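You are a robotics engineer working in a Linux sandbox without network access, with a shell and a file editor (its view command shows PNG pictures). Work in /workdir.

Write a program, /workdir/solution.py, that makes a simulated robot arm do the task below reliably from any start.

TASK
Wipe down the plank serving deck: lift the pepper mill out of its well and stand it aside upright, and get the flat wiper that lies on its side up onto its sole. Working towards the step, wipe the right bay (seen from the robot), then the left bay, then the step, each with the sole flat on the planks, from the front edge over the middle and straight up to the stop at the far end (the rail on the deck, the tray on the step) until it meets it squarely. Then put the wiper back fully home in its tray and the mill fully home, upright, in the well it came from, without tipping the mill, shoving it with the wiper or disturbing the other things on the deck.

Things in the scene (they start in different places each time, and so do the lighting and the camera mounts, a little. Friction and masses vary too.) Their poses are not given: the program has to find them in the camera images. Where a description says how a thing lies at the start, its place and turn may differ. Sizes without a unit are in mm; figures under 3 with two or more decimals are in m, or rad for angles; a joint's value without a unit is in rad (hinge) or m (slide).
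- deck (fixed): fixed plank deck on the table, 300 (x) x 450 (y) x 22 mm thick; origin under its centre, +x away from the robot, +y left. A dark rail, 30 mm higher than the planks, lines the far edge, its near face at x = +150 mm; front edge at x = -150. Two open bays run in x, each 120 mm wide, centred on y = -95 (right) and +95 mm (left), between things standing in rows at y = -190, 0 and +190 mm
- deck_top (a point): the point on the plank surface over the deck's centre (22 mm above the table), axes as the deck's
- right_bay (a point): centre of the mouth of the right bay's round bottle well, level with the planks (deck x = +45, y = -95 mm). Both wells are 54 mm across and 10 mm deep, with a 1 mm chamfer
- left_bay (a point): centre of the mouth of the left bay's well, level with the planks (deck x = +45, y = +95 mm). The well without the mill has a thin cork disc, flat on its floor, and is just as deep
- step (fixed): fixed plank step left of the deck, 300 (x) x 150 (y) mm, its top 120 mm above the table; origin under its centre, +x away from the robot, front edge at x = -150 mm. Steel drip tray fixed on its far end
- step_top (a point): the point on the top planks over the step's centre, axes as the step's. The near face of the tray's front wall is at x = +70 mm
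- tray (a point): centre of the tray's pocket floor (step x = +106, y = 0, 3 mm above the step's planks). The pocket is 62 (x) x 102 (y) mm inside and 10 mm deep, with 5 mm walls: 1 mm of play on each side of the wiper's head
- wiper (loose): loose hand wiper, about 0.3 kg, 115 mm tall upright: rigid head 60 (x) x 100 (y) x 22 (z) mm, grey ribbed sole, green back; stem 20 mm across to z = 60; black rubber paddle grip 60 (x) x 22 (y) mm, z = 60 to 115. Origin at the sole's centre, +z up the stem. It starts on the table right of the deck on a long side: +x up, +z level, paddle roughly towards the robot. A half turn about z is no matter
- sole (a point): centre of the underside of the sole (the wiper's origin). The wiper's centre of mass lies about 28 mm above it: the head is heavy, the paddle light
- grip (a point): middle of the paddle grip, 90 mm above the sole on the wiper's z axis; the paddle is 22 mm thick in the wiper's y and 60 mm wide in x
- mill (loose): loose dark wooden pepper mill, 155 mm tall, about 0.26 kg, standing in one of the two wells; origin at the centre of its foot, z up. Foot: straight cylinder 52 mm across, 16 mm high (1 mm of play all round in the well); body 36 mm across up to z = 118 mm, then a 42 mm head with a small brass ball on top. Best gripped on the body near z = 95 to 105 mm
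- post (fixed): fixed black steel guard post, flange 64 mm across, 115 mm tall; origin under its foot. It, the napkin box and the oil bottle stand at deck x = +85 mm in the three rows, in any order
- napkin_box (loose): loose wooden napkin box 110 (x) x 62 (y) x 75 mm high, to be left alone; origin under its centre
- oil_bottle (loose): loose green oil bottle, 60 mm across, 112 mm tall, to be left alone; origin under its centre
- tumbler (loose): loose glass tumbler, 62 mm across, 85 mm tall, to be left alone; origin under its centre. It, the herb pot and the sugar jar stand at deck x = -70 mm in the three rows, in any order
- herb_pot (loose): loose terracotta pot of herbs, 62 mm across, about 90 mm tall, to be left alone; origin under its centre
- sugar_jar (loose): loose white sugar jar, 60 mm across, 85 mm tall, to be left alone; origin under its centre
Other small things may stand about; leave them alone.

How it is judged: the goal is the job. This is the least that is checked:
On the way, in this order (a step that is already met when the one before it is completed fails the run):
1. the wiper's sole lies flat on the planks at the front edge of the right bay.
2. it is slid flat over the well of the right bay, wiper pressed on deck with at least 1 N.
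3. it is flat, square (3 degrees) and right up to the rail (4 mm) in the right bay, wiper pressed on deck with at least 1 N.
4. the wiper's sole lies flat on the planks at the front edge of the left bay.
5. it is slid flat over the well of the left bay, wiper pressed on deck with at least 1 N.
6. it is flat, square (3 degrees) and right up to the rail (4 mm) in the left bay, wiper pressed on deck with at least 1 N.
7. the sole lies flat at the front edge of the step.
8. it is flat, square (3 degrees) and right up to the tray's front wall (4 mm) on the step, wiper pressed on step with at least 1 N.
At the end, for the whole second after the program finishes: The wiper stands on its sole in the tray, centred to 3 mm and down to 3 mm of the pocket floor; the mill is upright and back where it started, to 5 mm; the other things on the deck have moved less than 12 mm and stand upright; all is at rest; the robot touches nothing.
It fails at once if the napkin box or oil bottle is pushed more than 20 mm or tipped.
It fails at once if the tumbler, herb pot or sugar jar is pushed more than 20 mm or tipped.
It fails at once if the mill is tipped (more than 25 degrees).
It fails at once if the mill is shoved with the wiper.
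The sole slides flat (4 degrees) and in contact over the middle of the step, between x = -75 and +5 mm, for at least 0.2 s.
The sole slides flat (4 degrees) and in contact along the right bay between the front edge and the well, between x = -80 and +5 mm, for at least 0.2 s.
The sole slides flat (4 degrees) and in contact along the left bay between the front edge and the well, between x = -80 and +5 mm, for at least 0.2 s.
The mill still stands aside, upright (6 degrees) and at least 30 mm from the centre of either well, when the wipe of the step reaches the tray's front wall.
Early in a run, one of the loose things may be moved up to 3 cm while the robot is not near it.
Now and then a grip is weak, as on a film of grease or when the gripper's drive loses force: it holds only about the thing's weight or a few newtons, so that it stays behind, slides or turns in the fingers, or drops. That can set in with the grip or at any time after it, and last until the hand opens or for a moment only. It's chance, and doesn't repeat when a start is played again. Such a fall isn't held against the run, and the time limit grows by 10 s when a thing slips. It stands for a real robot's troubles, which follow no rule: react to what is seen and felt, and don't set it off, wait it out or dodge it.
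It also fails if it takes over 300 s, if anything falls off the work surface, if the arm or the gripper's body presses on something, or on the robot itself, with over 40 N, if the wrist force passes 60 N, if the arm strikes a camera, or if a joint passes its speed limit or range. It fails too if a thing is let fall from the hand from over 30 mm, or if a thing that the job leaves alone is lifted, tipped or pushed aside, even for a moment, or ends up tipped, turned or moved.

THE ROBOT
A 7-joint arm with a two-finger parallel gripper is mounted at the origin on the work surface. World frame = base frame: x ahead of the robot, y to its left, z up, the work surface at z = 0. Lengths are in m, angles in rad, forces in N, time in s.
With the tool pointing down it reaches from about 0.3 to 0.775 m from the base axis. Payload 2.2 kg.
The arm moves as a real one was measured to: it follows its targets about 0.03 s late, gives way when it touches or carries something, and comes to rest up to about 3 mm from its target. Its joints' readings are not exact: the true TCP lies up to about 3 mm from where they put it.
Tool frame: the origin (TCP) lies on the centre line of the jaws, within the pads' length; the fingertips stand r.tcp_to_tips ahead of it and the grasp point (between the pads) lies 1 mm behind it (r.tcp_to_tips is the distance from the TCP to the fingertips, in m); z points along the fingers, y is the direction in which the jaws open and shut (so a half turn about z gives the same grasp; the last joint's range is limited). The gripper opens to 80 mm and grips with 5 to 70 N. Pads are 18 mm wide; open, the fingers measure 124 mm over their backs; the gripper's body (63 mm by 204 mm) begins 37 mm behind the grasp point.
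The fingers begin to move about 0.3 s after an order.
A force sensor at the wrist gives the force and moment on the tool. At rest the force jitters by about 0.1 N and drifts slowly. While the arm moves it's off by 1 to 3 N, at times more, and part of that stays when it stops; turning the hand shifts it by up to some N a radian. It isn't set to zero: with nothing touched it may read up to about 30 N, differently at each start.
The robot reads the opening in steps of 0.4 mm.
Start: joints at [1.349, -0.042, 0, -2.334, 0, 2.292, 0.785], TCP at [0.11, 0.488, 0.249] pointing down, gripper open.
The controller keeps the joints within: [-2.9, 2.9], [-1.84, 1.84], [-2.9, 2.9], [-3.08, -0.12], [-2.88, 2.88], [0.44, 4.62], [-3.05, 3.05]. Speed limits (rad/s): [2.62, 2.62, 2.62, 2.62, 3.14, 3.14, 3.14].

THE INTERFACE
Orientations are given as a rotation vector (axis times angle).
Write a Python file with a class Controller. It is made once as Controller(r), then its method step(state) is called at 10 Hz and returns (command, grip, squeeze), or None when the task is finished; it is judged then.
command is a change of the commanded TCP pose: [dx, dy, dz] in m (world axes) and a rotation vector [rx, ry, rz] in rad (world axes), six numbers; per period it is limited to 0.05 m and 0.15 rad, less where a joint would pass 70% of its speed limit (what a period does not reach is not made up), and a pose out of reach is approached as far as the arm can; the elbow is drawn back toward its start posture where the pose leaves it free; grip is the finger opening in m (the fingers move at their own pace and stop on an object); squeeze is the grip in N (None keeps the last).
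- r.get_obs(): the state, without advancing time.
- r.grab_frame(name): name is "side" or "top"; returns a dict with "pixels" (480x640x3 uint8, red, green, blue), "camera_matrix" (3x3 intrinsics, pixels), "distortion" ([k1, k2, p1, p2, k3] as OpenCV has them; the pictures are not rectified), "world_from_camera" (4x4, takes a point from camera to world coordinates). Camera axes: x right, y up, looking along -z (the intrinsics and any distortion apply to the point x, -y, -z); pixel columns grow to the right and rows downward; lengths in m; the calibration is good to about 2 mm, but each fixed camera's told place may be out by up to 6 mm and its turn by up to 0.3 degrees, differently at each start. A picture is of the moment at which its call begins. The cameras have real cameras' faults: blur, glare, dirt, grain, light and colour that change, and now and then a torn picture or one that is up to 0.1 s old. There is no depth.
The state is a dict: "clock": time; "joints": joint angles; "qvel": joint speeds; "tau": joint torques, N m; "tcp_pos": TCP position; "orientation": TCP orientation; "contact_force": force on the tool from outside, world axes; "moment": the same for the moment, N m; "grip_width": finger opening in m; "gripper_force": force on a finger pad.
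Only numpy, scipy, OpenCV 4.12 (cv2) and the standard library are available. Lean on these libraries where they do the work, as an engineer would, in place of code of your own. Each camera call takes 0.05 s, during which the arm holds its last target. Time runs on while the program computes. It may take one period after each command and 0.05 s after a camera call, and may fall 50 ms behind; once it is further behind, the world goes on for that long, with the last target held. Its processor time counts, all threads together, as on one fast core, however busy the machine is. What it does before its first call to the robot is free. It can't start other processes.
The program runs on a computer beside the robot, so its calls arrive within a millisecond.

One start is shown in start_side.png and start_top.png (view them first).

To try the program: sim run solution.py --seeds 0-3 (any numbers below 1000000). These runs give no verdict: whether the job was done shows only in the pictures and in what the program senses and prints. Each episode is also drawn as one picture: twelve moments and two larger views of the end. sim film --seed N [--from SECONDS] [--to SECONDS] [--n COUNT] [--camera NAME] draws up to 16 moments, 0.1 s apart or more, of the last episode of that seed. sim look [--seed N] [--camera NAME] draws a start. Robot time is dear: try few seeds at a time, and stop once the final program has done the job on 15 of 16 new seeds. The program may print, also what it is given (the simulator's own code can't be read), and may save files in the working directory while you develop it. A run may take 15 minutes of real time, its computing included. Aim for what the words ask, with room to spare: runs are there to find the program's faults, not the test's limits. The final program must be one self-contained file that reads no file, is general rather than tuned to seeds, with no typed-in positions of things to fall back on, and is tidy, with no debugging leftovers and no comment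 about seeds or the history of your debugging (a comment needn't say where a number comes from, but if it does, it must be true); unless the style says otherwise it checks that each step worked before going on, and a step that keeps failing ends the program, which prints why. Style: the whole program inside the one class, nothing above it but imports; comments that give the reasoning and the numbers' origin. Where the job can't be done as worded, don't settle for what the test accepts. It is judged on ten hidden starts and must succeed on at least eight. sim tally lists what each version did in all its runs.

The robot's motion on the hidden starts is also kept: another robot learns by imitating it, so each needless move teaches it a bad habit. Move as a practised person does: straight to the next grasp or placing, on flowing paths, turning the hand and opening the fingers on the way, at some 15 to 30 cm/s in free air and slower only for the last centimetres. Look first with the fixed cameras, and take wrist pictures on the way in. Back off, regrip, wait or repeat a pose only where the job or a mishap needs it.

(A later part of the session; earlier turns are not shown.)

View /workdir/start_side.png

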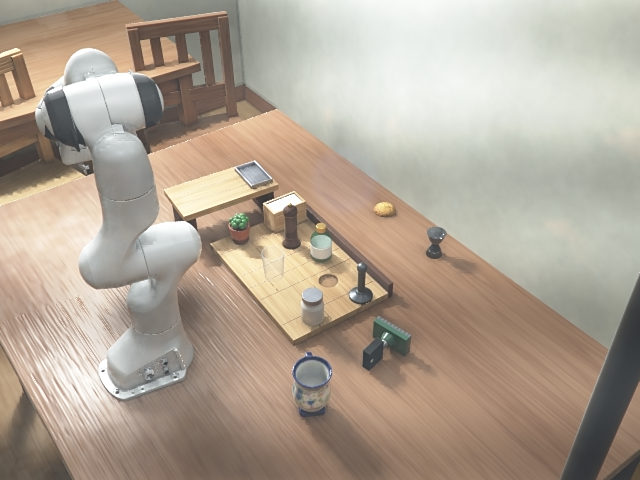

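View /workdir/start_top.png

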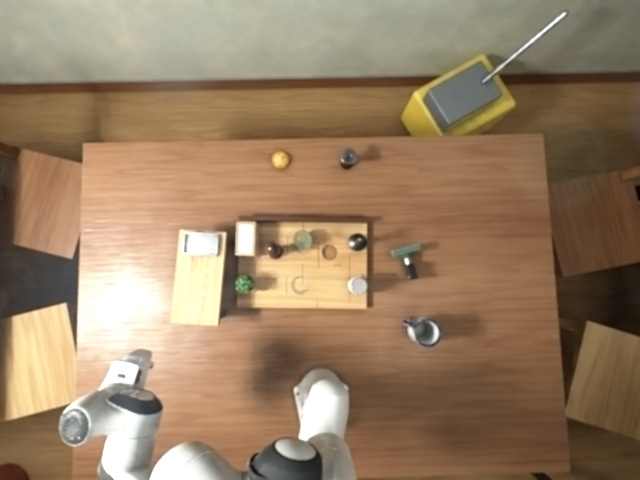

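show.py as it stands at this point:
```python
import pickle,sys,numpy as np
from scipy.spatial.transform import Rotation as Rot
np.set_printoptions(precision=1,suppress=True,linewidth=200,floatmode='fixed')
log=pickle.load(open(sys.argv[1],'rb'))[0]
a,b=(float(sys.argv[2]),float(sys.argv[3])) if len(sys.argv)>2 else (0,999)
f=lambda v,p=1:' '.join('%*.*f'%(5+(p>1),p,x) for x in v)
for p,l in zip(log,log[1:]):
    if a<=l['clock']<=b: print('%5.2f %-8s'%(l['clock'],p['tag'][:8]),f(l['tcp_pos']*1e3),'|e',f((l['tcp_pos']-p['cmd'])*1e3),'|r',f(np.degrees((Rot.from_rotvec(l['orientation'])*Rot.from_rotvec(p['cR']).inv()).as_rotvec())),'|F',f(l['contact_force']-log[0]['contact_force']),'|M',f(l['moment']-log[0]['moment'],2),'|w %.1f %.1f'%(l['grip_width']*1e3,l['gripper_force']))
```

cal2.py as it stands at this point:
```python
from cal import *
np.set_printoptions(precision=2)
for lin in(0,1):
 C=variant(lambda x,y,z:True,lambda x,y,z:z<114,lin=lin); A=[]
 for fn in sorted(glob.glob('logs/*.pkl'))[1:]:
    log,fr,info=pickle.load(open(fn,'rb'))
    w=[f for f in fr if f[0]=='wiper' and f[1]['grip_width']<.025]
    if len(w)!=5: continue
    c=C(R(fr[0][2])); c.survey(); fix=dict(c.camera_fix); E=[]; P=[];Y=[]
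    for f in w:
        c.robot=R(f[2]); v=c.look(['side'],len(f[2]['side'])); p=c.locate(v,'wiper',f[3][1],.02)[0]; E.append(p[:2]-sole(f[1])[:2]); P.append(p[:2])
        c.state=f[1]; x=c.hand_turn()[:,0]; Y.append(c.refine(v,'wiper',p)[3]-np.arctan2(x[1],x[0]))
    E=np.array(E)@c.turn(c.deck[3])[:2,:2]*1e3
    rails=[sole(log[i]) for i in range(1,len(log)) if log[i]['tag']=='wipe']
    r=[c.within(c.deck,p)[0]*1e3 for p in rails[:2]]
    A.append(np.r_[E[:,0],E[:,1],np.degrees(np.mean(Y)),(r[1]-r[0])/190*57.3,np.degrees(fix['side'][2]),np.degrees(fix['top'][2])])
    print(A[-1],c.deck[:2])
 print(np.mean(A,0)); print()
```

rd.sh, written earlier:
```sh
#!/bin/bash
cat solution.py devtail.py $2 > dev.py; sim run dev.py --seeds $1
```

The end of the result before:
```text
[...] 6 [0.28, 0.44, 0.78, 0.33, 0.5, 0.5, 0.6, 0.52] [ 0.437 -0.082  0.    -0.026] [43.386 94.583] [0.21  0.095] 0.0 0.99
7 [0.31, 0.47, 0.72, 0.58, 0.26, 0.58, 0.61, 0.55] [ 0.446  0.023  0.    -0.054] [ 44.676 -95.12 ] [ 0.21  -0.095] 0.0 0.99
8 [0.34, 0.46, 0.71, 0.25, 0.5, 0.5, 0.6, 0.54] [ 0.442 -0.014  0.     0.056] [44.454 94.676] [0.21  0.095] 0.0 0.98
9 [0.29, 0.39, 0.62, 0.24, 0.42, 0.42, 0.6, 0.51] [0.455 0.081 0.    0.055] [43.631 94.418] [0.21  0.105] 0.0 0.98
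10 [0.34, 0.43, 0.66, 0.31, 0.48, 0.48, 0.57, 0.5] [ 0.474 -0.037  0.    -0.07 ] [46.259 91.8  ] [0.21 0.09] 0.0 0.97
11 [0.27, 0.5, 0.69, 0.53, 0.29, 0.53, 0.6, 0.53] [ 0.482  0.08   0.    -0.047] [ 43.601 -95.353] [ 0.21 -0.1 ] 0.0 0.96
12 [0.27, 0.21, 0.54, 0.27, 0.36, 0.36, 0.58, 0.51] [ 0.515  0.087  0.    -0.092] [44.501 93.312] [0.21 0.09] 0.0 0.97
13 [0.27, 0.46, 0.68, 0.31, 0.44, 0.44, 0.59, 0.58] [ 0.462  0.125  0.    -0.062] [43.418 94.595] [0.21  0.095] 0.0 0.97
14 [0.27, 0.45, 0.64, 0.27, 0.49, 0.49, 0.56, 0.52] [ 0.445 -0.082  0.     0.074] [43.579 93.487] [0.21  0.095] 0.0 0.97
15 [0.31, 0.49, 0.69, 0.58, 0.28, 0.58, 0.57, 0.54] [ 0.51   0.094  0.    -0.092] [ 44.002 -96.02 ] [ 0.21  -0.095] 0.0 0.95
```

```bash
cd /workdir; ./rd.sh 5-10 | grep -v "Wiped\|done$\|drawn"
```

```text
seed 5: ran (45.03 s, 0.97 s of it while the program computed)
  peaks (forces smoothed over 0.04 s; joint_speed as a share of its limit): {'wrist_N': 11.5, 'joint_speed': 0.4}
  printed:
       . deck [ 0.509  0.08   0.    -0.046] step [ 0.445  0.403  0.    -0.093] wiper [ 0.09  -0.366  0.   ] 0.22 well [ 0.0442 -0.0946  0.012 ] aside [ 0.21  -0.095  0.   ]
       . 9.4 lying wiper 1 score 0.62 d [0.4 0.4 0.  0.1] hand [0. 0. 0.]
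       . 13.4 wiper 1 score 0.49 d [ 2.1 -0.1  0.   0. ] hand [-4.1  1.  97.8]
    14.3 s, right bay: the grip went weak at the lift
       . 14.9 wiper 1 score 0.49 d [ 0.4 -0.4  0.   0.2] hand [0. 0. 0.]
       . 16.1 wiper 1 score 0.50 d [ 0.4 -1.3  0.   0. ] hand [-0.6  1.2 97.6]
       . 19.4 wiper 1 score 0.44 d [2.2 1.6 0.  0. ] hand [-0.4  2.5 97.2]
       . stroke Fz 9.6 sd 0.7 min 8.1 mu 0.25 cop -12
       . 25.0 wiper 1 score 0.44 d [1.5 0.3 0.  0. ] hand [ 0.5  0.9 97.2]
       . stroke Fz 9.0 sd 0.5 min 7.8 mu 0.28 cop -4
       . 30.6 wiper 1 score 0.50 d [1.8 0.1 0.  0. ] hand [ 1.7  0.5 97.3]
       . stroke Fz 8.5 sd 0.4 min 7.7 mu 0.26 cop -17
       . 32.8 wiper 1 score 0.49 d [ 0.5 -1.2  0.   0. ] hand [ 2.1  0.2 97.3]
       . seat True 1.4 s [1.4 3.1 0.5] [-0.7 -2.2  6.8]
       . 35.6 mill 2 score 0.44 d [-2.5 -2.2  0.   0. ] hand [0. 0. 0.]
       . seat mill 0.9 s [ 1.2  0.5 -0.3] [-0.9  0.4  6.1]
       . 43.7 mill 1 score 0.43 d [ 0.4 -0.3  0.   0. ] hand [0. 0. 0.]
    Finished.
    logs/1799223058884213973.pkl q4min -2.86 q4max -1.49
seed 6: ran (45.88 s, 1.02 s of it while the program computed)
  peaks (forces smoothed over 0.04 s; joint_speed as a share of its limit): {'wrist_N': 13.23, 'joint_speed': 0.46}
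  printed:
       . deck [ 0.437 -0.082  0.    -0.026] step [ 0.414  0.242  0.    -0.045] wiper [ 0.099 -0.368  0.   ] 0.06 well [0.0434 0.0946 0.012 ] aside [0.21  0.095 0.   ]
       . 9.6 lying wiper 1 score 0.83 d [-0.3  0.2  0.   0.1] hand [0. 0. 0.]
       . 13.7 wiper 1 score 0.63 d [-0.3 -0.1  0.   0. ] hand [-4.2  1.1 97.7]
    17.9 s, right bay: the wiper has slid in the fingers
       . 18.5 wiper 1 score 0.59 d [ 3.   0.5  0.  -0.3] hand [0. 0. 0.]
       . 19.7 wiper 1 score 0.56 d [-0.   0.4  0.   0. ] hand [ 0.5  1.1 98.4]
       . 20.8 wiper 1 score 0.58 d [-1.6  0.4  0.   0. ] hand [ 0.5  0.7 98.3]
       . stroke Fz 9.3 sd 0.6 min 8.2 mu 0.25 cop -5
       . 26.3 wiper 1 score 0.47 d [ 1.5 -0.   0.   0. ] hand [-1.6  0.4 98.2]
       . stroke Fz 10.1 sd 1.1 min 8.8 mu 0.23 cop -11
       . 32.0 wiper 1 score 0.55 d [ 0.7 -0.6  0.   0. ] hand [-0.5  0.4 97.9]
       . stroke Fz 9.7 sd 0.3 min 9.2 mu 0.23 cop -10
       . 34.1 wiper 1 score 0.57 d [ 0.4 -1.4  0.   0. ] hand [-0.4  1.  97.9]
       . seat True 1.6 s [-2.5 -0.8  1. ] [-0.1 -1.   4.4]
       . 37.1 mill 2 score 0.42 d [ 0. -1.  0.  0.] hand [0. 0. 0.]
       . seat mill 0.9 s [ 1.3  0.3 -0.3] [-0.5  0.1  6.6]
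       . 44.5 mill 1 score 0.45 d [ 0.7 -0.8  0.   0. ] hand [0. 0. 0.]
    Finished.
    logs/1799223059383856188.pkl q4min -3.06 q4max -1.47
seed 7: ran (42.58 s, 0.97 s of it while the program computed)
  peaks (forces smoothed over 0.04 s; joint_speed as a share of its limit): {'wrist_N': 12.68, 'joint_speed': 0.36}
  printed:
       . deck [ 0.446  0.023  0.    -0.054] step [ 0.399  0.353  0.    -0.02 ] wiper [ 0.063 -0.378  0.   ] -0.03 well [ 0.0447 -0.0951  0.012 ] aside [ 0.21  -0.095  0.   ]
       . 9.4 lying wiper 1 score 0.78 d [ 0.1  0.1  0.  -0.1] hand [0. 0. 0.]
       . 13.4 wiper 1 score 0.60 d [ 0.8 -0.2  0.   0. ] hand [-4.1  1.1 97.9]
       . 16.8 wiper 1 score 0.56 d [0.5 0.5 0.  0. ] hand [-3.3  1.3 97.5]
       . stroke Fz 9.9 sd 1.0 min 8.6 mu 0.27 cop -7
       . 22.3 wiper 1 score 0.48 d [0.2 0.5 0.  0. ] hand [-3.1  0.7 97.5]
       . stroke Fz 9.7 sd 0.9 min 8.3 mu 0.27 cop -9
       . 27.9 wiper 1 score 0.43 d [ 0.1 -1.2  0.   0. ] hand [-2.1  0.2 97.4]
       . stroke Fz 9.2 sd 0.5 min 8.3 mu 0.29 cop -3
       . 30.0 wiper 1 score 0.55 d [-0.3 -1.3  0.   0. ] hand [-2.6  1.4 97.4]
       . seat True 1.7 s [-2.6 -0.6  1. ] [ 0.2 -1.3  5.2]
       . 33.1 mill 2 score 0.46 d [-0.4  0.   0.   0. ] hand [0. 0. 0.]
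       . seat mill 0.9 s [ 1.4  0.2 -0.2] [-0.7  0.1  6.4]
       . 41.2 mill 1 score 0.51 d [ 0.2 -0.4  0.   0. ] hand [0. 0. 0.]
    Finished.
    logs/1799223055750979484.pkl q4min -3.05 q4max -1.79
seed 8: ran (43.09 s, 0.99 s of it while the program computed)
  peaks (forces smoothed over 0.04 s; joint_speed as a share of its limit): {'wrist_N': 13.69, 'joint_speed': 0.4}
  printed:
       . deck [ 0.442 -0.014  0.     0.056] step [0.388 0.304 0.    0.04 ] wiper [ 0.068 -0.35   0.   ] -0.07 well [0.0445 0.0947 0.012 ] aside [0.21  0.095 0.   ]
       . 9.3 lying wiper 1 score 0.79 d [ 0.1  0.1  0.  -0.1] hand [0. 0. 0.]
       . 13.3 wiper 1 score 0.63 d [ 1.5 -4.2  0.   0. ] hand [-4.   1.2 97.8]
       . 16.6 wiper 1 score 0.59 d [2.3 1.6 0.  0. ] hand [-2.4  5.3 97.3]
       . stroke Fz 11.2 sd 1.0 min 9.8 mu 0.28 cop -4
       . 22.1 wiper 1 score 0.50 d [1.4 0.9 0.  0. ] hand [-1.2  3.8 97.3]
       . stroke Fz 11.3 sd 1.0 min 10.0 mu 0.30 cop -2
       . 27.8 wiper 1 score 0.53 d [1.  0.5 0.  0. ] hand [ 0.  3. 97.]
       . stroke Fz 10.5 sd 0.4 min 9.9 mu 0.30 cop -1
       . 29.9 wiper 1 score 0.63 d [-0.5 -2.8  0.   0. ] hand [ 0.8  2.5 97. ]
       . seat True 1.9 s [-3.  -0.9  1.2] [-0.3 -0.1  5.6]
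       . 33.2 mill 2 score 0.46 d [-1. -2.  0.  0.] hand [0. 0. 0.]
       . 38.7 mill 1 score 0.37 d [-0.4 -0.   0.   0. ] hand [  0.6   1.5 127.2]
       . seat mill 2.0 s [ 0.9  0.6 -0.2] [-0.8  0.4  7.1]
       . 41.7 mill 1 score 0.43 d [-0.2 -0.8  0.   0. ] hand [0. 0. 0.]
    Finished.
    logs/1799223054995354669.pkl q4min -3.06 q4max -1.73
seed 9: ran (41.39 s, 0.99 s of it while the program computed)
  peaks (forces smoothed over 0.04 s; joint_speed as a share of its limit): {'wrist_N': 12.06, 'joint_speed': 0.37}
  printed:
       . deck [0.455 0.081 0.    0.055] step [0.392 0.406 0.    0.095] wiper [ 0.048 -0.341  0.   ] 0.0 well [0.0436 0.0944 0.012 ] aside [0.21  0.105 0.   ]
       . 9.2 lying wiper 1 score 0.72 d [-0.1  0.1  0.   0. ] hand [0. 0. 0.]
       . 13.2 wiper 1 score 0.62 d [-1.9  0.2  0.   0. ] hand [-4.2  1.  97.5]
       . 16.4 wiper 1 score 0.42 d [1.  0.1 0.  0. ] hand [-6.1  0.7 97.1]
       . stroke Fz 9.7 sd 0.9 min 8.5 mu 0.31 cop -2
       . 21.9 wiper 1 score 0.40 d [1.1 0.9 0.  0. ] hand [-5.6  0.6 97.1]
       . stroke Fz 9.6 sd 0.8 min 8.3 mu 0.30 cop -5
       . 27.5 wiper 1 score 0.47 d [ 1.2 -0.2  0.   0. ] hand [-4.5  0.6 97.1]
       . stroke Fz 8.9 sd 0.4 min 8.3 mu 0.33 cop 4
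       . 29.6 wiper 1 score 0.45 d [ 0.2 -0.9  0.   0. ] hand [-4.6  0.9 97.1]
       . seat True 1.6 s [-1.9 -0.4  1. ] [ 0.2 -0.6  5.1]
       . 32.6 mill 2 score 0.46 d [-1.5 -1.3  0.   0. ] hand [0. 0. 0.]
       . seat mill 0.9 s [ 0.9  0.4 -0.3] [-0.8 -0.3  5.7]
       . 40.0 mill 1 score 0.41 d [ 0.3 -0.1  0.   0. ] hand [0. 0. 0.]
    Finished.
    logs/1799223083709248595.pkl q4min -2.99 q4max -1.64
seed 10: ran (42.51 s, 1.01 s of it while the program computed)
  peaks (forces smoothed over 0.04 s; joint_speed as a share of its limit): {'wrist_N': 12.78, 'joint_speed': 0.38}
  printed:
       . deck [ 0.474 -0.037  0.    -0.07 ] step [ 0.442  0.283  0.    -0.039] wiper [ 0.048 -0.369  0.   ] 0.19 well [0.0463 0.0918 0.012 ] aside [0.21 0.09 0.  ]
       . 9.7 lying wiper 1 score 0.73 d [-0.   0.   0.  -0.1] hand [0. 0. 0.]
       . 13.8 wiper 1 score 0.64 d [1.8 2.3 0.  0. ] hand [-4.2  1.2 97.9]
       . 17.0 wiper 1 score 0.54 d [ 0.9 -0.4  0.   0. ] hand [-2.1 -0.9 97.5]
       . stroke Fz 9.9 sd 0.9 min 8.6 mu 0.27 cop -8
       . 22.6 wiper 1 score 0.42 d [0.8 0.5 0.  0. ] hand [-1.5 -0.6 97.4]
       . stroke Fz 10.5 sd 0.9 min 9.3 mu 0.26 cop -6
       . 28.2 wiper 1 score 0.55 d [ 1.3 -0.4  0.   0. ] hand [-0.8 -1.2 97.2]
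       . stroke Fz 9.9 sd 0.5 min 9.1 mu 0.27 cop -8
       . 30.4 wiper 1 score 0.61 d [-0.2 -1.7  0.   0. ] hand [-0.2 -0.8 97.2]
       . seat True 1.9 s [-2.5 -1.2  1.1] [0.7 0.2 5. ]
       . 33.7 mill 2 score 0.48 d [-2.3  2.   0.   0. ] hand [0. 0. 0.]
       . seat mill 0.9 s [ 1.1  0.4 -0.3] [-0.7  0.1  5.6]
       . 41.2 mill 1 score 0.43 d [-2.1  2.   0.   0. ] hand [0. 0. 0.]
    Finished.
    logs/1799223085390585841.pkl q4min -2.96 q4max -1.62
6 run
```

```bash
cd /workdir; python3 show.py logs/1799223059383856188.pkl 13.5 18.6 | cut -c1-150; python3 show.py logs/1799223055750979484.pkl 29.3 33.3| cut -c1-150;  python3 show.py logs/1799223085390585841.pkl 31.3 33.8| cut -c1-150; python3 show.py logs/1799223058884213973.pkl 13.3 14.5| cut -c1-150; OMP_NUM_THREADS=1 python3 cal2.py | tail -14
```

```text
13.57 close    560.5 -450.4  97.7 |e   0.1   1.2  -0.3 |r  -0.1  -0.0   0.0 |F   1.0  -1.5  -0.1 |M  -0.02  -0.03  -0.20 |w 26.9 0.0
13.68 close    560.5 -450.4  97.7 |e   0.0   1.2  -0.3 |r  -0.0  -0.0   0.0 |F   1.5  -2.2  -0.8 |M  -0.05  -0.12  -0.24 |w 21.3 70.1
13.82 move     560.5 -450.4  97.7 |e   0.0   1.1  -1.5 |r  -0.0   0.1   0.0 |F   1.2  -1.9  -1.6 |M  -0.07  -0.05  -0.21 |w 21.3 70.0
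13.93 move     560.6 -450.8  99.0 |e   0.2   0.8  -4.8 |r   0.0   0.2  -0.0 |F   0.7  -2.1  -4.2 |M  -0.01  -0.02  -0.22 |w 21.3 70.0
14.03 move     561.2 -451.7 106.4 |e   0.9  -0.2  -7.8 |r  -0.2   0.0  -0.0 |F   1.2  -2.1  -4.9 |M  -0.07  -0.05  -0.22 |w 21.3 70.0
14.12 move     561.3 -451.8 122.3 |e   1.1  -0.4  -9.0 |r  -0.2  -0.0   0.0 |F   0.9  -1.8  -3.6 |M  -0.03  -0.02  -0.20 |w 21.3 70.0
14.22 move     561.0 -451.4 145.4 |e   1.1  -0.3  -8.9 |r  -0.2  -0.1   0.0 |F   1.2  -2.8  -3.4 |M  -0.06  -0.04  -0.21 |w 21.3 70.0
14.32 move     560.0 -450.3 172.1 |e   1.5  -0.5  -8.5 |r  -0.1  -0.2   0.0 |F   0.8  -1.0  -2.9 |M  -0.04  -0.05  -0.21 |w 21.3 70.0
14.43 move     557.5 -447.4 199.2 |e   3.1  -2.3  -7.1 |r  -0.0  -0.2   0.0 |F   0.6  -2.2  -2.5 |M  -0.09  -0.09  -0.21 |w 21.3 70.0
14.53 move     551.0 -440.4 223.0 |e   5.0  -4.8  -4.7 |r   0.1  -0.1   0.0 |F   1.7  -2.4  -1.3 |M  -0.17  -0.11  -0.20 |w 21.3 70.0
14.62 move     539.4 -427.3 240.1 |e   6.6  -6.6  -2.2 |r   0.3   0.0   0.0 |F   2.1  -2.7  -2.9 |M  -0.18  -0.12  -0.21 |w 21.3 70.0
14.72 move     523.6 -408.5 249.7 |e   7.2  -6.5  -0.1 |r   0.4   0.3   0.1 |F   1.8  -2.2  -1.2 |M  -0.09  -0.05  -0.22 |w 21.3 70.0
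14.82 move     505.9 -387.7 252.9 |e   7.4  -6.2   0.4 |r   0.4   0.3   0.1 |F   0.9  -2.0  -2.4 |M  -0.07  -0.04  -0.22 |w 21.3 70.0
14.93 move     486.9 -366.4 252.2 |e   6.8  -5.8  -0.6 |r   0.5   0.3   0.1 |F   0.4  -2.0  -2.6 |M  -0.04  -0.00  -0.22 |w 21.3 70.0
15.03 move     468.5 -345.5 251.4 |e   6.6  -5.8  -1.4 |r   0.4   0.3   0.1 |F  -0.1  -2.3  -1.8 |M  -0.05  -0.00  -0.21 |w 21.3 70.0
15.12 move     450.2 -324.6 251.6 |e   6.6  -5.7  -1.1 |r   0.4   0.3   0.1 |F   1.7  -1.1  -2.5 |M  -0.07  -0.01  -0.21 |w 21.7 26.5
15.22 move     431.8 -303.5 251.9 |e   6.5  -5.6  -0.8 |r   0.4   0.3   0.1 |F   1.8  -1.0  -2.6 |M  -0.04  -0.04  -0.21 |w 21.3 70.0
15.32 move     413.3 -282.5 251.6 |e   6.2  -5.5  -1.1 |r   0.4   0.4   0.1 |F   0.6  -1.6  -2.9 |M  -0.05  -0.01  -0.21 |w 21.3 70.0
15.43 move     394.8 -261.8 251.6 |e   6.1  -5.6  -1.2 |r   0.3   0.4   0.1 |F   1.5  -1.3  -2.9 |M  -0.05  -0.02  -0.22 |w 21.3 70.0
15.53 move     376.3 -241.1 251.4 |e   5.8  -5.8  -0.6 |r   0.2   0.5   0.1 |F   1.1  -2.4  -2.5 |M  -0.06  -0.02  -0.20 |w 21.3 70.0
15.62 move     358.0 -220.4 249.2 |e   5.2  -5.3   1.3 |r   0.2   0.5   0.1 |F   1.0  -1.6  -2.0 |M  -0.02  -0.00  -0.22 |w 21.3 70.0
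15.72 move     341.0 -201.2 242.0 |e   3.5  -3.7   3.7 |r   0.2   0.5   0.1 |F   0.9  -1.0  -1.3 |M   0.02   0.03  -0.21 |w 21.3 70.0
15.82 move     327.1 -186.0 227.7 |e   1.1  -1.5   5.7 |r   0.2   0.5   0.1 |F   0.6  -1.6  -1.7 |M   0.05   0.08  -0.19 |w 21.3 70.0
15.93 move     317.9 -176.4 207.8 |e  -1.5   0.6   5.9 |r   0.1   0.5   0.1 |F  -0.1  -1.3  -3.0 |M   0.06   0.09  -0.21 |w 21.3 70.0
16.02 move     313.5 -172.3 187.1 |e  -3.1   1.6   5.4 |r   0.1   0.4   0.1 |F   0.3  -1.4  -1.8 |M   0.03   0.08  -0.20 |w 21.3 70.0
16.12 move     313.1 -171.7 167.8 |e  -2.8   1.4   3.7 |r   0.1   0.4   0.0 |F   0.3  -1.7  -2.1 |M  -0.01   0.03  -0.23 |w 21.3 70.0
16.23 move     314.0 -172.1 153.0 |e  -1.8   0.8   0.7 |r   0.2   0.4   0.0 |F   0.5  -2.2  -3.3 |M  -0.04   0.00  -0.22 |w 21.3 70.0
16.32 move     314.7 -172.5 147.5 |e  -1.1   0.5  -4.8 |r   0.1   0.3   0.0 |F   0.9  -1.8  -4.7 |M  -0.01   0.03  -0.21 |w 21.3 70.0
16.43 move     315.6 -172.9 150.6 |e  -0.3   0.1  -1.7 |r  -0.0   0.0   0.0 |F   1.7  -1.9  -2.4 |M  -0.08  -0.06  -0.21 |w 21.3 70.0
16.52 move     315.4 -172.5 152.1 |e  -0.5   0.5  -0.2 |r  -0.0   0.1   0.0 |F   1.2  -1.8  -1.9 |M  -0.03   0.01  -0.20 |w 21.3 70.0
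16.62 touch    314.8 -172.0 151.1 |e  -1.4   1.1   1.0 |r   0.1   0.2   0.0 |F   1.0  -2.0  -2.8 |M  -0.02   0.03  -0.20 |w 21.3 70.0
16.73 touch    314.9 -172.1 148.8 |e  -1.8   1.5   0.9 |r   0.1   0.2   0.0 |F   0.9  -2.0  -2.5 |M  -0.04   0.01  -0.21 |w 21.3 70.0
16.82 touch    315.3 -172.3 145.8 |e  -1.9   1.7   0.1 |r   0.1   0.2   0.0 |F   0.8  -1.4  -2.6 |M  -0.02   0.01  -0.19 |w 21.3 70.0
16.93 touch    315.8 -172.6 143.5 |e  -1.8   1.6   0.0 |r   0.1   0.2  -0.0 |F   1.1  -1.9  -2.4 |M  -0.03  -0.01  -0.21 |w 21.3 70.0
17.02 touch    316.2 -172.9 141.7 |e  -1.5   1.6   0.4 |r   0.1   0.2  -0.0 |F   0.7  -2.3  -2.6 |M  -0.04  -0.01  -0.22 |w 21.3 70.0
17.12 touch    316.3 -173.0 139.5 |e  -1.4   1.6   0.4 |r   0.1   0.2  -0.0 |F   1.2  -1.8  -2.3 |M  -0.01   0.01  -0.21 |w 21.3 70.0
17.23 touch    316.3 -173.1 137.3 |e  -1.3   1.6   0.4 |r   0.1   0.2  -0.0 |F   0.5  -1.8  -2.5 |M  -0.03   0.01  -0.21 |w 21.3 70.0
17.32 touch    316.4 -173.3 135.1 |e  -1.2   1.5   0.4 |r   0.1   0.2  -0.0 |F   0.6  -1.5  -2.8 |M  -0.03   0.02  -0.21 |w 21.3 70.0
17.43 touch    316.4 -173.3 133.0 |e  -1.1   1.4   0.5 |r   0.2   0.2  -0.0 |F   0.9  -1.5  -2.7 |M  -0.03   0.01  -0.21 |w 21.3 70.0
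17.52 touch    316.4 -173.3 130.9 |e  -1.0   1.3   0.6 |r   0.2   0.2  -0.0 |F   1.1  -1.8  -2.9 |M  -0.04  -0.01  -0.20 |w 21.3 70.0
17.62 touch    316.4 -173.4 128.7 |e  -0.9   1.3   0.6 |r   0.2   0.2  -0.0 |F   0.8  -1.4  -3.0 |M  -0.04   0.00  -0.20 |w 21.3 70.0
17.73 touch    316.3 -173.3 126.5 |e  -0.9   1.2   0.6 |r   0.2   0.2  -0.0 |F   1.1  -1.7  -2.7 |M  -0.02   0.01  -0.21 |w 21.3 70.0
17.82 touch    316.8 -173.4 125.0 |e  -0.3   1.2   1.3 |r   0.1   0.1  -0.0 |F   0.7  -0.9   3.0 |M   0.08   0.28  -0.25 |w 21.3 70.0
17.93 touch    317.3 -173.3 124.8 |e   0.4   1.1   3.3 |r   0.0  -0.0  -0.0 |F   0.7  -0.5   7.7 |M   0.29   0.31  -0.24 |w 21.3 70.0
18.02 release  317.4 -173.3 124.8 |e   0.2   0.0   0.1 |r   0.0  -0.0  -0.0 |F  -0.3  -2.2   3.0 |M  -0.16   0.57  -0.22 |w 21.3 70.0
18.12 release  317.2 -173.2 124.9 |e  -0.0   0.1   0.2 |r   0.0   0.0  -0.0 |F   0.0  -2.2   2.2 |M  -0.20   0.46  -0.20 |w 21.3 70.0
18.23 release  317.2 -173.2 124.9 |e  -0.0   0.1   0.2 |r   0.0   0.0  -0.0 |F  -0.1  -2.4   1.8 |M  -0.21   0.45  -0.21 |w 21.3 70.0
18.32 release  317.4 -172.8 124.9 |e   0.2   0.6   0.1 |r   0.0   0.0   0.0 |F   0.8  -1.8   0.0 |M  -0.03   0.00  -0.20 |w 27.7 0.0
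18.43 release  317.5 -172.5 124.9 |e   0.3   0.8   0.1 |r   0.1   0.0  -0.0 |F   1.0  -1.6   0.1 |M  -0.04   0.01  -0.20 |w 37.1 0.0
18.52 release  317.4 -172.7 124.9 |e   0.2   0.6   0.1 |r   0.1   0.0  -0.0 |F   1.1  -1.5   0.1 |M  -0.05   0.01  -0.22 |w 47.0 0.0
29.32 move     429.4 354.6 217.6 |e  -2.2   1.1   3.0 |r   0.2   0.1  -0.2 |F  -2.5  -1.2   6.4 |M  -0.06   0.78  -0.10 |w 21.3 70.0
29.43 touch    432.1 354.3 217.6 |e  -1.6   1.4   3.0 |r   0.2   0.1  -0.2 |F  -2.3  -0.3   6.1 |M   0.08   0.72  -0.11 |w 21.3 70.0
29.52 touch    434.0 353.7 217.6 |e  -2.0   1.4   3.0 |r   0.2   0.0  -0.2 |F  -2.2  -0.3   5.8 |M   0.10   0.74  -0.11 |w 21.3 70.0
29.62 touch    436.1 353.1 217.6 |e  -2.0   1.0   3.0 |r   0.2   0.0  -0.2 |F  -2.9  -0.9   6.1 |M   0.07   0.80  -0.09 |w 21.3 70.0
29.73 touch    438.4 352.8 217.6 |e  -2.0   0.8   3.0 |r   0.2   0.0  -0.2 |F  -2.6  -1.4   5.7 |M   0.03   0.82  -0.10 |w 21.3 70.0
29.82 touch    440.5 352.7 217.6 |e  -2.1   0.7   3.1 |r   0.1   0.0  -0.1 |F  -6.4  -2.1   7.2 |M  -0.13   1.67   0.05 |w 21.3 70.0
29.93 touch    440.6 352.7 217.7 |e  -4.1   0.7   3.1 |r  -0.0   0.2  -0.1 |F  -7.7  -2.4   7.3 |M  -0.07   1.82  -0.01 |w 21.3 70.0
30.02 wipe     440.9 352.7 217.8 |e  -3.9   0.7   3.2 |r  -0.0   0.3  -0.1 |F  -7.7  -2.7   7.3 |M  -0.08   1.87  -0.00 |w 21.3 70.0
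30.23 move     440.9 352.8 217.8 |e  -3.5   0.6   2.2 |r  -0.0   0.3  -0.1 |F  -7.5  -2.5   6.6 |M  -0.12   1.80  -0.03 |w 21.3 70.0
30.32 move     440.7 353.0 217.9 |e  -2.2   0.4  -1.5 |r  -0.1   0.3  -0.0 |F  -4.6  -1.9   0.2 |M  -0.03   1.21  -0.04 |w 21.3 70.0
30.43 move     440.0 353.7 219.7 |e   0.2   0.2  -7.6 |r  -0.1   0.2   0.1 |F  -1.7  -1.2  -4.7 |M  -0.01   0.46  -0.10 |w 21.3 70.0
30.52 move     438.7 355.1 229.3 |e   1.2   0.4  -7.3 |r   0.0  -0.0   0.1 |F   0.2  -1.5  -3.5 |M   0.03   0.01  -0.09 |w 21.3 70.0
30.62 move     438.1 355.9 242.1 |e  -1.4   0.5  -1.7 |r   0.1  -0.2   0.0 |F  -0.4  -0.4  -1.3 |M   0.06   0.09  -0.09 |w 21.3 70.0
30.73 move     442.8 355.5 247.7 |e  -5.7  -0.1   0.9 |r   0.0  -0.2  -0.1 |F  -2.0  -1.2  -1.3 |M   0.04   0.18  -0.09 |w 21.3 70.0
30.82 move     455.5 354.8 247.0 |e  -6.9  -0.6  -0.5 |r   0.0  -0.2  -0.1 |F  -1.2  -1.8  -1.9 |M   0.03   0.13  -0.10 |w 21.3 70.0
30.93 move     472.6 354.2 244.8 |e  -5.0  -0.9  -2.6 |r  -0.0  -0.2  -0.2 |F   0.6  -1.8  -3.3 |M   0.02  -0.03  -0.08 |w 21.3 70.0
31.02 move     487.6 353.9 244.4 |e  -2.9  -0.9  -2.6 |r  -0.0  -0.2  -0.2 |F   0.6  -1.4  -3.0 |M   0.02  -0.08  -0.10 |w 21.3 70.0
31.12 move     497.5 354.0 244.1 |e  -1.9  -0.6  -0.7 |r  -0.0  -0.1  -0.1 |F   0.2  -1.6  -1.8 |M   0.01  -0.07  -0.09 |w 21.3 70.0
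31.23 move     502.9 354.3 241.2 |e  -1.3  -0.2  -0.3 |r  -0.1  -0.0  -0.1 |F  -0.1  -1.3  -2.3 |M   0.03  -0.06  -0.09 |w 21.3 70.0
31.32 move     504.7 354.2 236.8 |e  -1.0  -0.3  -1.1 |r  -0.2   0.2  -0.1 |F  -0.1  -1.5  -2.8 |M   0.01  -0.02  -0.09 |w 21.3 70.0
31.43 touch    505.4 354.6 234.1 |e  -0.8  -0.1  -1.6 |r  -0.2   0.1  -0.1 |F  -0.5  -1.3  -2.7 |M   0.05  -0.01  -0.10 |w 21.3 70.0
31.52 touch    505.7 354.8 232.9 |e  -0.7   0.0  -0.6 |r  -0.2   0.1  -0.1 |F  -0.1  -1.3  -2.8 |M   0.02   0.01  -0.10 |w 21.3 70.0
31.62 touch    505.9 354.9 231.2 |e  -0.6   0.1  -0.1 |r  -0.2   0.1  -0.1 |F  -0.4  -1.7  -2.1 |M   0.03   0.01  -0.10 |w 21.3 70.0
31.73 touch    506.5 355.1 230.3 |e  -0.1   0.4   1.2 |r  -0.1   0.0  -0.1 |F  -0.5  -1.5   0.3 |M   0.06   0.01  -0.09 |w 21.3 70.0
31.82 touch    506.6 355.1 230.0 |e  -0.0   0.3   3.1 |r  -0.0   0.0  -0.1 |F  -1.8  -2.0   4.5 |M  -0.00   0.17  -0.09 |w 21.3 70.0
31.93 seat_wip 506.6 355.1 230.0 |e   0.7   0.8   2.0 |r  -0.0  -0.0  -0.1 |F  -1.6  -2.1   4.6 |M  -0.03   0.17  -0.08 |w 21.3 70.0
32.02 seat_wip 506.4 355.1 229.9 |e   1.1   1.3   1.9 |r  -0.0  -0.0  -0.1 |F  -1.1  -1.3   4.2 |M   0.12   0.01  -0.09 |w 21.3 70.0
32.12 seat_wip 506.0 355.0 229.8 |e   1.5   1.5   1.9 |r   0.0  -0.1  -0.1 |F  -0.3  -1.0   3.8 |M   0.23  -0.20  -0.09 |w 21.3 70.0
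32.23 seat_wip 505.6 355.0 229.7 |e   1.7   1.8   1.9 |r   0.0  -0.1  -0.1 |F   0.3  -0.4   3.2 |M   0.31  -0.36  -0.08 |w 21.3 70.0
32.33 seat_wip 505.1 354.8 229.6 |e   2.1   1.7   1.9 |r   0.1  -0.2  -0.1 |F   0.6  -0.3   3.7 |M   0.29  -0.50  -0.07 |w 21.3 70.0
32.42 seat_wip 504.6 354.6 229.5 |e   2.3   1.4   1.9 |r   0.1  -0.2  -0.0 |F   0.8  -0.8   3.5 |M   0.19  -0.55  -0.07 |w 21.3 70.0
32.52 seat_wip 503.9 354.5 229.4 |e   2.4   1.3   1.9 |r   0.0  -0.2  -0.0 |F   0.7  -0.8   2.9 |M   0.16  -0.55  -0.08 |w 21.3 70.0
32.62 seat_wip 502.2 354.0 227.1 |e   1.6   0.6  -0.3 |r  -0.0  -0.0   0.0 |F   2.3  -0.6  -2.2 |M   0.28  -0.87  -0.07 |w 21.3 70.0
32.73 touch    502.2 353.8 225.7 |e   1.5   0.4   0.5 |r   0.1  -0.2   0.0 |F   2.3  -0.1  -1.9 |M   0.36  -0.80  -0.06 |w 21.3 70.0
32.83 touch    502.2 353.8 224.1 |e   1.5   0.5   1.1 |r   0.0  -0.2   0.0 |F   2.5  -0.3  -1.8 |M   0.33  -0.84  -0.07 |w 21.3 70.0
32.92 touch    502.3 353.9 221.6 |e   1.7   0.5   0.8 |r   0.0  -0.1   0.0 |F   3.2  -3.9  10.1 |M  -0.51  -1.05  -0.18 |w 21.3 70.0
33.02 touch    502.8 353.8 221.4 |e   2.1   0.4   2.8 |r   0.1  -0.2  -0.0 |F   2.5  -1.6   3.3 |M   0.04  -0.71  -0.04 |w 21.3 70.0
33.12 release  503.0 353.8 221.6 |e   0.2   0.0   0.1 |r   0.1  -0.2  -0.0 |F   0.7  -1.1  -0.5 |M   0.12  -0.34  -0.03 |w 21.3 70.0
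31.36 move     527.7 281.1 243.6 |e  -3.3  -0.7  -3.2 |r  -0.1  -0.1  -0.2 |F   2.2   1.2  -4.0 |M   0.03   0.16  -0.37 |w 21.3 70.0
31.46 move     537.8 281.0 243.4 |e  -2.2  -0.4  -1.2 |r  -0.1  -0.1  -0.1 |F   1.4   0.8  -2.9 |M   0.04   0.17  -0.39 |w 21.3 70.0
31.56 move     543.2 281.1 240.6 |e  -1.5  -0.0  -0.7 |r  -0.1   0.0  -0.1 |F   0.6   0.3  -3.3 |M   0.05   0.18  -0.38 |w 21.3 70.0
31.66 move     545.0 281.0 236.2 |e  -1.2  -0.1  -1.6 |r  -0.2   0.2  -0.1 |F   0.9   0.7  -3.6 |M   0.05   0.23  -0.37 |w 21.3 70.0
31.76 touch    545.8 281.3 233.4 |e  -1.1   0.0  -2.1 |r  -0.2   0.2  -0.1 |F   0.9   0.9  -3.6 |M   0.05   0.24  -0.37 |w 21.3 70.0
31.86 touch    546.1 281.5 232.2 |e  -1.1   0.1  -1.1 |r  -0.2   0.1  -0.1 |F   0.9   0.7  -3.3 |M   0.05   0.24  -0.38 |w 21.3 70.0
31.96 touch    546.4 281.4 230.5 |e  -1.0   0.0  -0.6 |r  -0.2   0.2  -0.1 |F   0.7   0.2  -2.5 |M   0.01   0.29  -0.37 |w 21.3 70.0
32.06 touch    547.1 281.6 230.1 |e  -0.4   0.3   1.2 |r  -0.1   0.0  -0.1 |F  -0.1   0.2   0.6 |M   0.09   0.32  -0.36 |w 21.3 70.0
32.16 touch    547.3 281.7 229.8 |e  -0.2   0.3   3.1 |r  -0.1   0.0  -0.1 |F  -0.8  -0.4   4.2 |M   0.08   0.43  -0.36 |w 21.3 70.0
32.26 seat_wip 547.4 281.7 229.8 |e   0.4   0.9   2.0 |r  -0.0   0.0  -0.1 |F  -0.7   0.1   3.9 |M   0.14   0.42  -0.36 |w 21.3 70.0
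32.36 seat_wip 547.3 281.6 229.8 |e   0.9   1.5   2.0 |r  -0.0   0.0  -0.1 |F  -0.4   0.8   4.0 |M   0.29   0.34  -0.35 |w 21.3 70.0
32.46 seat_wip 547.0 281.6 229.7 |e   1.2   1.9   1.9 |r   0.0  -0.0  -0.1 |F   0.5   1.4   3.4 |M   0.41   0.18  -0.36 |w 21.3 70.0
32.56 seat_wip 546.6 281.4 229.6 |e   1.3   2.3   1.9 |r   0.1  -0.1  -0.1 |F   0.8   1.8   3.6 |M   0.46   0.03  -0.33 |w 21.3 70.0
32.66 seat_wip 546.2 281.0 229.5 |e   1.7   2.2   1.9 |r   0.1  -0.1  -0.1 |F   1.1   2.1   3.5 |M   0.46  -0.09  -0.32 |w 21.3 70.0
32.76 seat_wip 545.7 280.5 229.4 |e   2.0   1.8   1.9 |r   0.1  -0.2  -0.1 |F   1.5   1.7   3.2 |M   0.39  -0.20  -0.34 |w 21.3 70.0
32.86 seat_wip 545.2 280.2 229.3 |e   2.2   1.7   1.9 |r   0.1  -0.2  -0.1 |F   1.9   1.2   3.3 |M   0.32  -0.30  -0.33 |w 21.3 70.0
32.96 seat_wip 544.5 279.9 229.2 |e   2.3   1.8   1.9 |r   0.1  -0.2  -0.1 |F   2.1   1.8   2.9 |M   0.46  -0.36  -0.33 |w 21.3 70.0
33.06 seat_wip 543.8 279.7 228.9 |e   2.3   1.9   1.7 |r   0.1  -0.2  -0.1 |F   1.8   2.6  -1.6 |M   0.73   0.00  -0.26 |w 21.3 70.0
33.16 seat_wip 542.7 279.6 226.4 |e   0.9   2.6  -0.6 |r   0.1  -0.2   0.0 |F   3.0   3.5  -2.6 |M   0.88  -0.56  -0.17 |w 21.3 70.1
33.26 touch    542.8 279.4 225.2 |e   1.0   2.4   0.5 |r   0.2  -0.2   0.0 |F   3.3   3.6  -2.1 |M   0.99  -0.54  -0.16 |w 21.3 70.1
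33.36 touch    542.8 279.5 223.6 |e   1.0   2.4   1.1 |r   0.1  -0.2   0.0 |F   2.9   4.1  -1.7 |M   0.95  -0.56  -0.17 |w 21.3 70.1
33.46 touch    543.3 279.7 221.5 |e   1.4   2.7   1.1 |r   0.2  -0.3   0.0 |F   3.3   3.1   1.1 |M   0.53  -0.32  -0.19 |w 21.3 70.0
33.56 touch    543.3 279.7 221.3 |e   1.5   2.6   3.2 |r   0.2  -0.3   0.0 |F   3.7   3.8   3.0 |M   0.79  -0.46  -0.17 |w 21.3 70.0
33.66 release  543.5 280.0 221.4 |e   0.2   0.3   0.1 |r   0.2  -0.3   0.0 |F   2.2   0.9   0.1 |M   0.12  -0.19  -0.21 |w 21.3 70.0
13.32 close    615.1 -283.8  97.9 |e  -0.2   0.8  -0.1 |r   0.0  -0.1  -0.0 |F   1.4  -0.6  -0.3 |M  -0.05  -0.09  -0.12 |w 26.9 0.0
13.43 close    615.1 -283.6  97.9 |e  -0.1   1.0  -0.1 |r   0.0  -0.0   0.0 |F   1.9  -0.8  -1.0 |M  -0.10  -0.16  -0.12 |w 21.3 70.1
13.57 move     615.2 -283.6  97.9 |e  -0.1   0.9  -1.3 |r  -0.0   0.2   0.0 |F   1.1  -0.5  -1.4 |M  -0.01  -0.06  -0.11 |w 21.3 70.0
13.68 move     615.4 -283.9  99.1 |e   0.2   0.6  -4.6 |r  -0.0   0.3   0.1 |F   1.0  -0.2  -2.7 |M   0.05  -0.05  -0.11 |w 21.7 14.3
13.78 touch    615.6 -284.0 102.7 |e   0.6   0.4   1.2 |r  -0.1   0.2   0.0 |F   1.6  -0.7  -0.0 |M  -0.08  -0.12  -0.11 |w 21.7 12.4
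13.88 touch    615.0 -284.1 101.8 |e   0.5   0.1   2.5 |r  -0.2   0.2  -0.0 |F   1.6  -1.5   1.3 |M  -0.15  -0.13  -0.13 |w 21.7 12.4
13.97 touch    613.8 -284.1  99.0 |e  -0.3  -0.1   1.9 |r  -0.2   0.1  -0.1 |F   1.4  -1.3   1.0 |M  -0.19  -0.11  -0.14 |w 21.7 12.4
14.07 touch    613.5 -283.8  96.5 |e  -0.7  -0.1   1.6 |r  -0.2   0.1  -0.1 |F   1.3  -1.6   1.2 |M  -0.22  -0.08  -0.13 |w 21.7 12.4
14.18 touch    613.6 -283.4  94.5 |e  -0.6   0.3   1.8 |r  -0.1   0.1  -0.1 |F   1.3  -0.9   1.2 |M  -0.19  -0.10  -0.13 |w 21.7 12.4
14.28 touch    613.5 -283.4  92.4 |e  -0.7   0.3   1.9 |r  -0.1   0.1  -0.1 |F   1.7  -1.5   1.2 |M  -0.20  -0.11  -0.13 |w 21.7 12.4
14.38 release  613.5 -283.4  91.4 |e   0.0  -0.0  -1.0 |r  -0.1   0.1  -0.1 |F   1.1  -1.0  -1.1 |M  -0.12  -0.04  -0.11 |w 21.7 12.4
14.47 release  613.6 -283.1  91.4 |e   0.1   0.3  -1.0 |r  -0.1   0.1  -0.1 |F   1.1  -1.0  -0.9 |M  -0.11  -0.04  -0.12 |w 21.7 12.4
[-1.8   1.66  2.41  3.89  2.76 -3.65 -2.68 -1.88 -1.93 -3.94 -0.72 -0.34 -0.07  0.  ] [ 0.51 -0.05]
[-2.17  0.83  1.69  3.12  1.9  -3.41 -3.39 -2.27 -2.37 -3.75 -0.25 -0.27 -0.06  0.02] [ 0.55 -0.04]
[-0.17  1.52  2.14  2.92  2.3  -1.61 -0.71 -0.59 -1.29 -2.9   0.17 -0.17  0.1  -0.  ] [0.48 0.1 ]
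[-5.15 -4.46 -4.12 -2.73 -3.4  -2.39 -0.43 -0.52  0.37 -0.72 -0.67 -0.25  0.02  0.03] [0.53 0.02]
[-0.07  0.14  0.76  1.89  1.46 -1.58 -0.74 -0.39 -1.09 -2.33  0.09 -0.19  0.1  -0.  ] [0.48 0.1 ]
[-1.45  0.12  0.95  2.47  1.71 -3.3  -3.04 -2.62 -1.9  -3.45 -0.4  -0.27 -0.06  0.02] [ 0.55 -0.04]
[-2.8   0.01  0.31  0.96  0.18 -5.14 -3.8  -2.9  -2.54 -5.26 -0.76 -0.34 -0.04 -0.01] [ 0.44 -0.01]
[-3.34 -2.78 -2.95 -1.94 -2.83 -1.15 -0.68 -0.21 -1.48 -2.82 -0.64 -0.22 -0.08 -0.01] [0.45 0.02]
[-6.07 -5.09 -4.42 -3.29 -4.32 -0.69 -0.62  0.19 -1.04 -2.01 -0.36 -0.33 -0.18  0.06] [0.45 0.08]
[-2.27 -1.21 -0.77  0.5  -0.29  0.46  0.55  1.15  0.86 -0.84 -0.42 -0.24 -0.15  0.04] [ 0.47 -0.04]
[-2.53 -0.93 -0.4   0.78 -0.05 -2.25 -1.56 -1.   -1.24 -2.8  -0.4  -0.26 -0.04  0.02]

/workdir/cal.py:33: RuntimeWarning: overflow encountered in exp
  for x in v: x.picture=np.exp(x.picture); x.picture/=x.picture.mean()
/workdir/cal.py:33: RuntimeWarning: invalid value encountered in divide
  for x in v: x.picture=np.exp(x.picture); x.picture/=x.picture.mean()
numpy/_core/_methods.py:134: RuntimeWarning: overflow encountered in reduce
  ret = umr_sum(arr, axis, dtype, out, keepdims, where=where)
/workdir/solution.py:866: RuntimeWarning: divide by zero encountered in log
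  flat = cv2.GaussianBlur(np.log(flat), (0, 0), 0.7)
Traceback (most recent call last):
  File "/workdir/cal2.py", line 9, in <module>
    c=C(R(fr[0][2])); c.survey(); fix=dict(c.camera_fix); E=[]; P=[];Y=[]
                      ~~~~~~~~^^
  File "/workdir/solution.py", line 655, in survey
    deck = seek("deck", np.array([0.54, 0, 0, 0]), 0.2, 0.22, 0.17)
  File "/workdir/solution.py", line 651, in seek
    found[kind] = [self.refine([view], kind, pose) for view, pose in zip(views, poses)]
                   ~~~~~~~~~~~^^^^^^^^^^^^^^^^^^^^
  File "/workdir/solution.py", line 884, in refine
    fit = least_squares(lambda x: tries[0] + slopes @ x, np.zeros(len(axes)),
ValueError: Residuals are not finite in the initial point.
```

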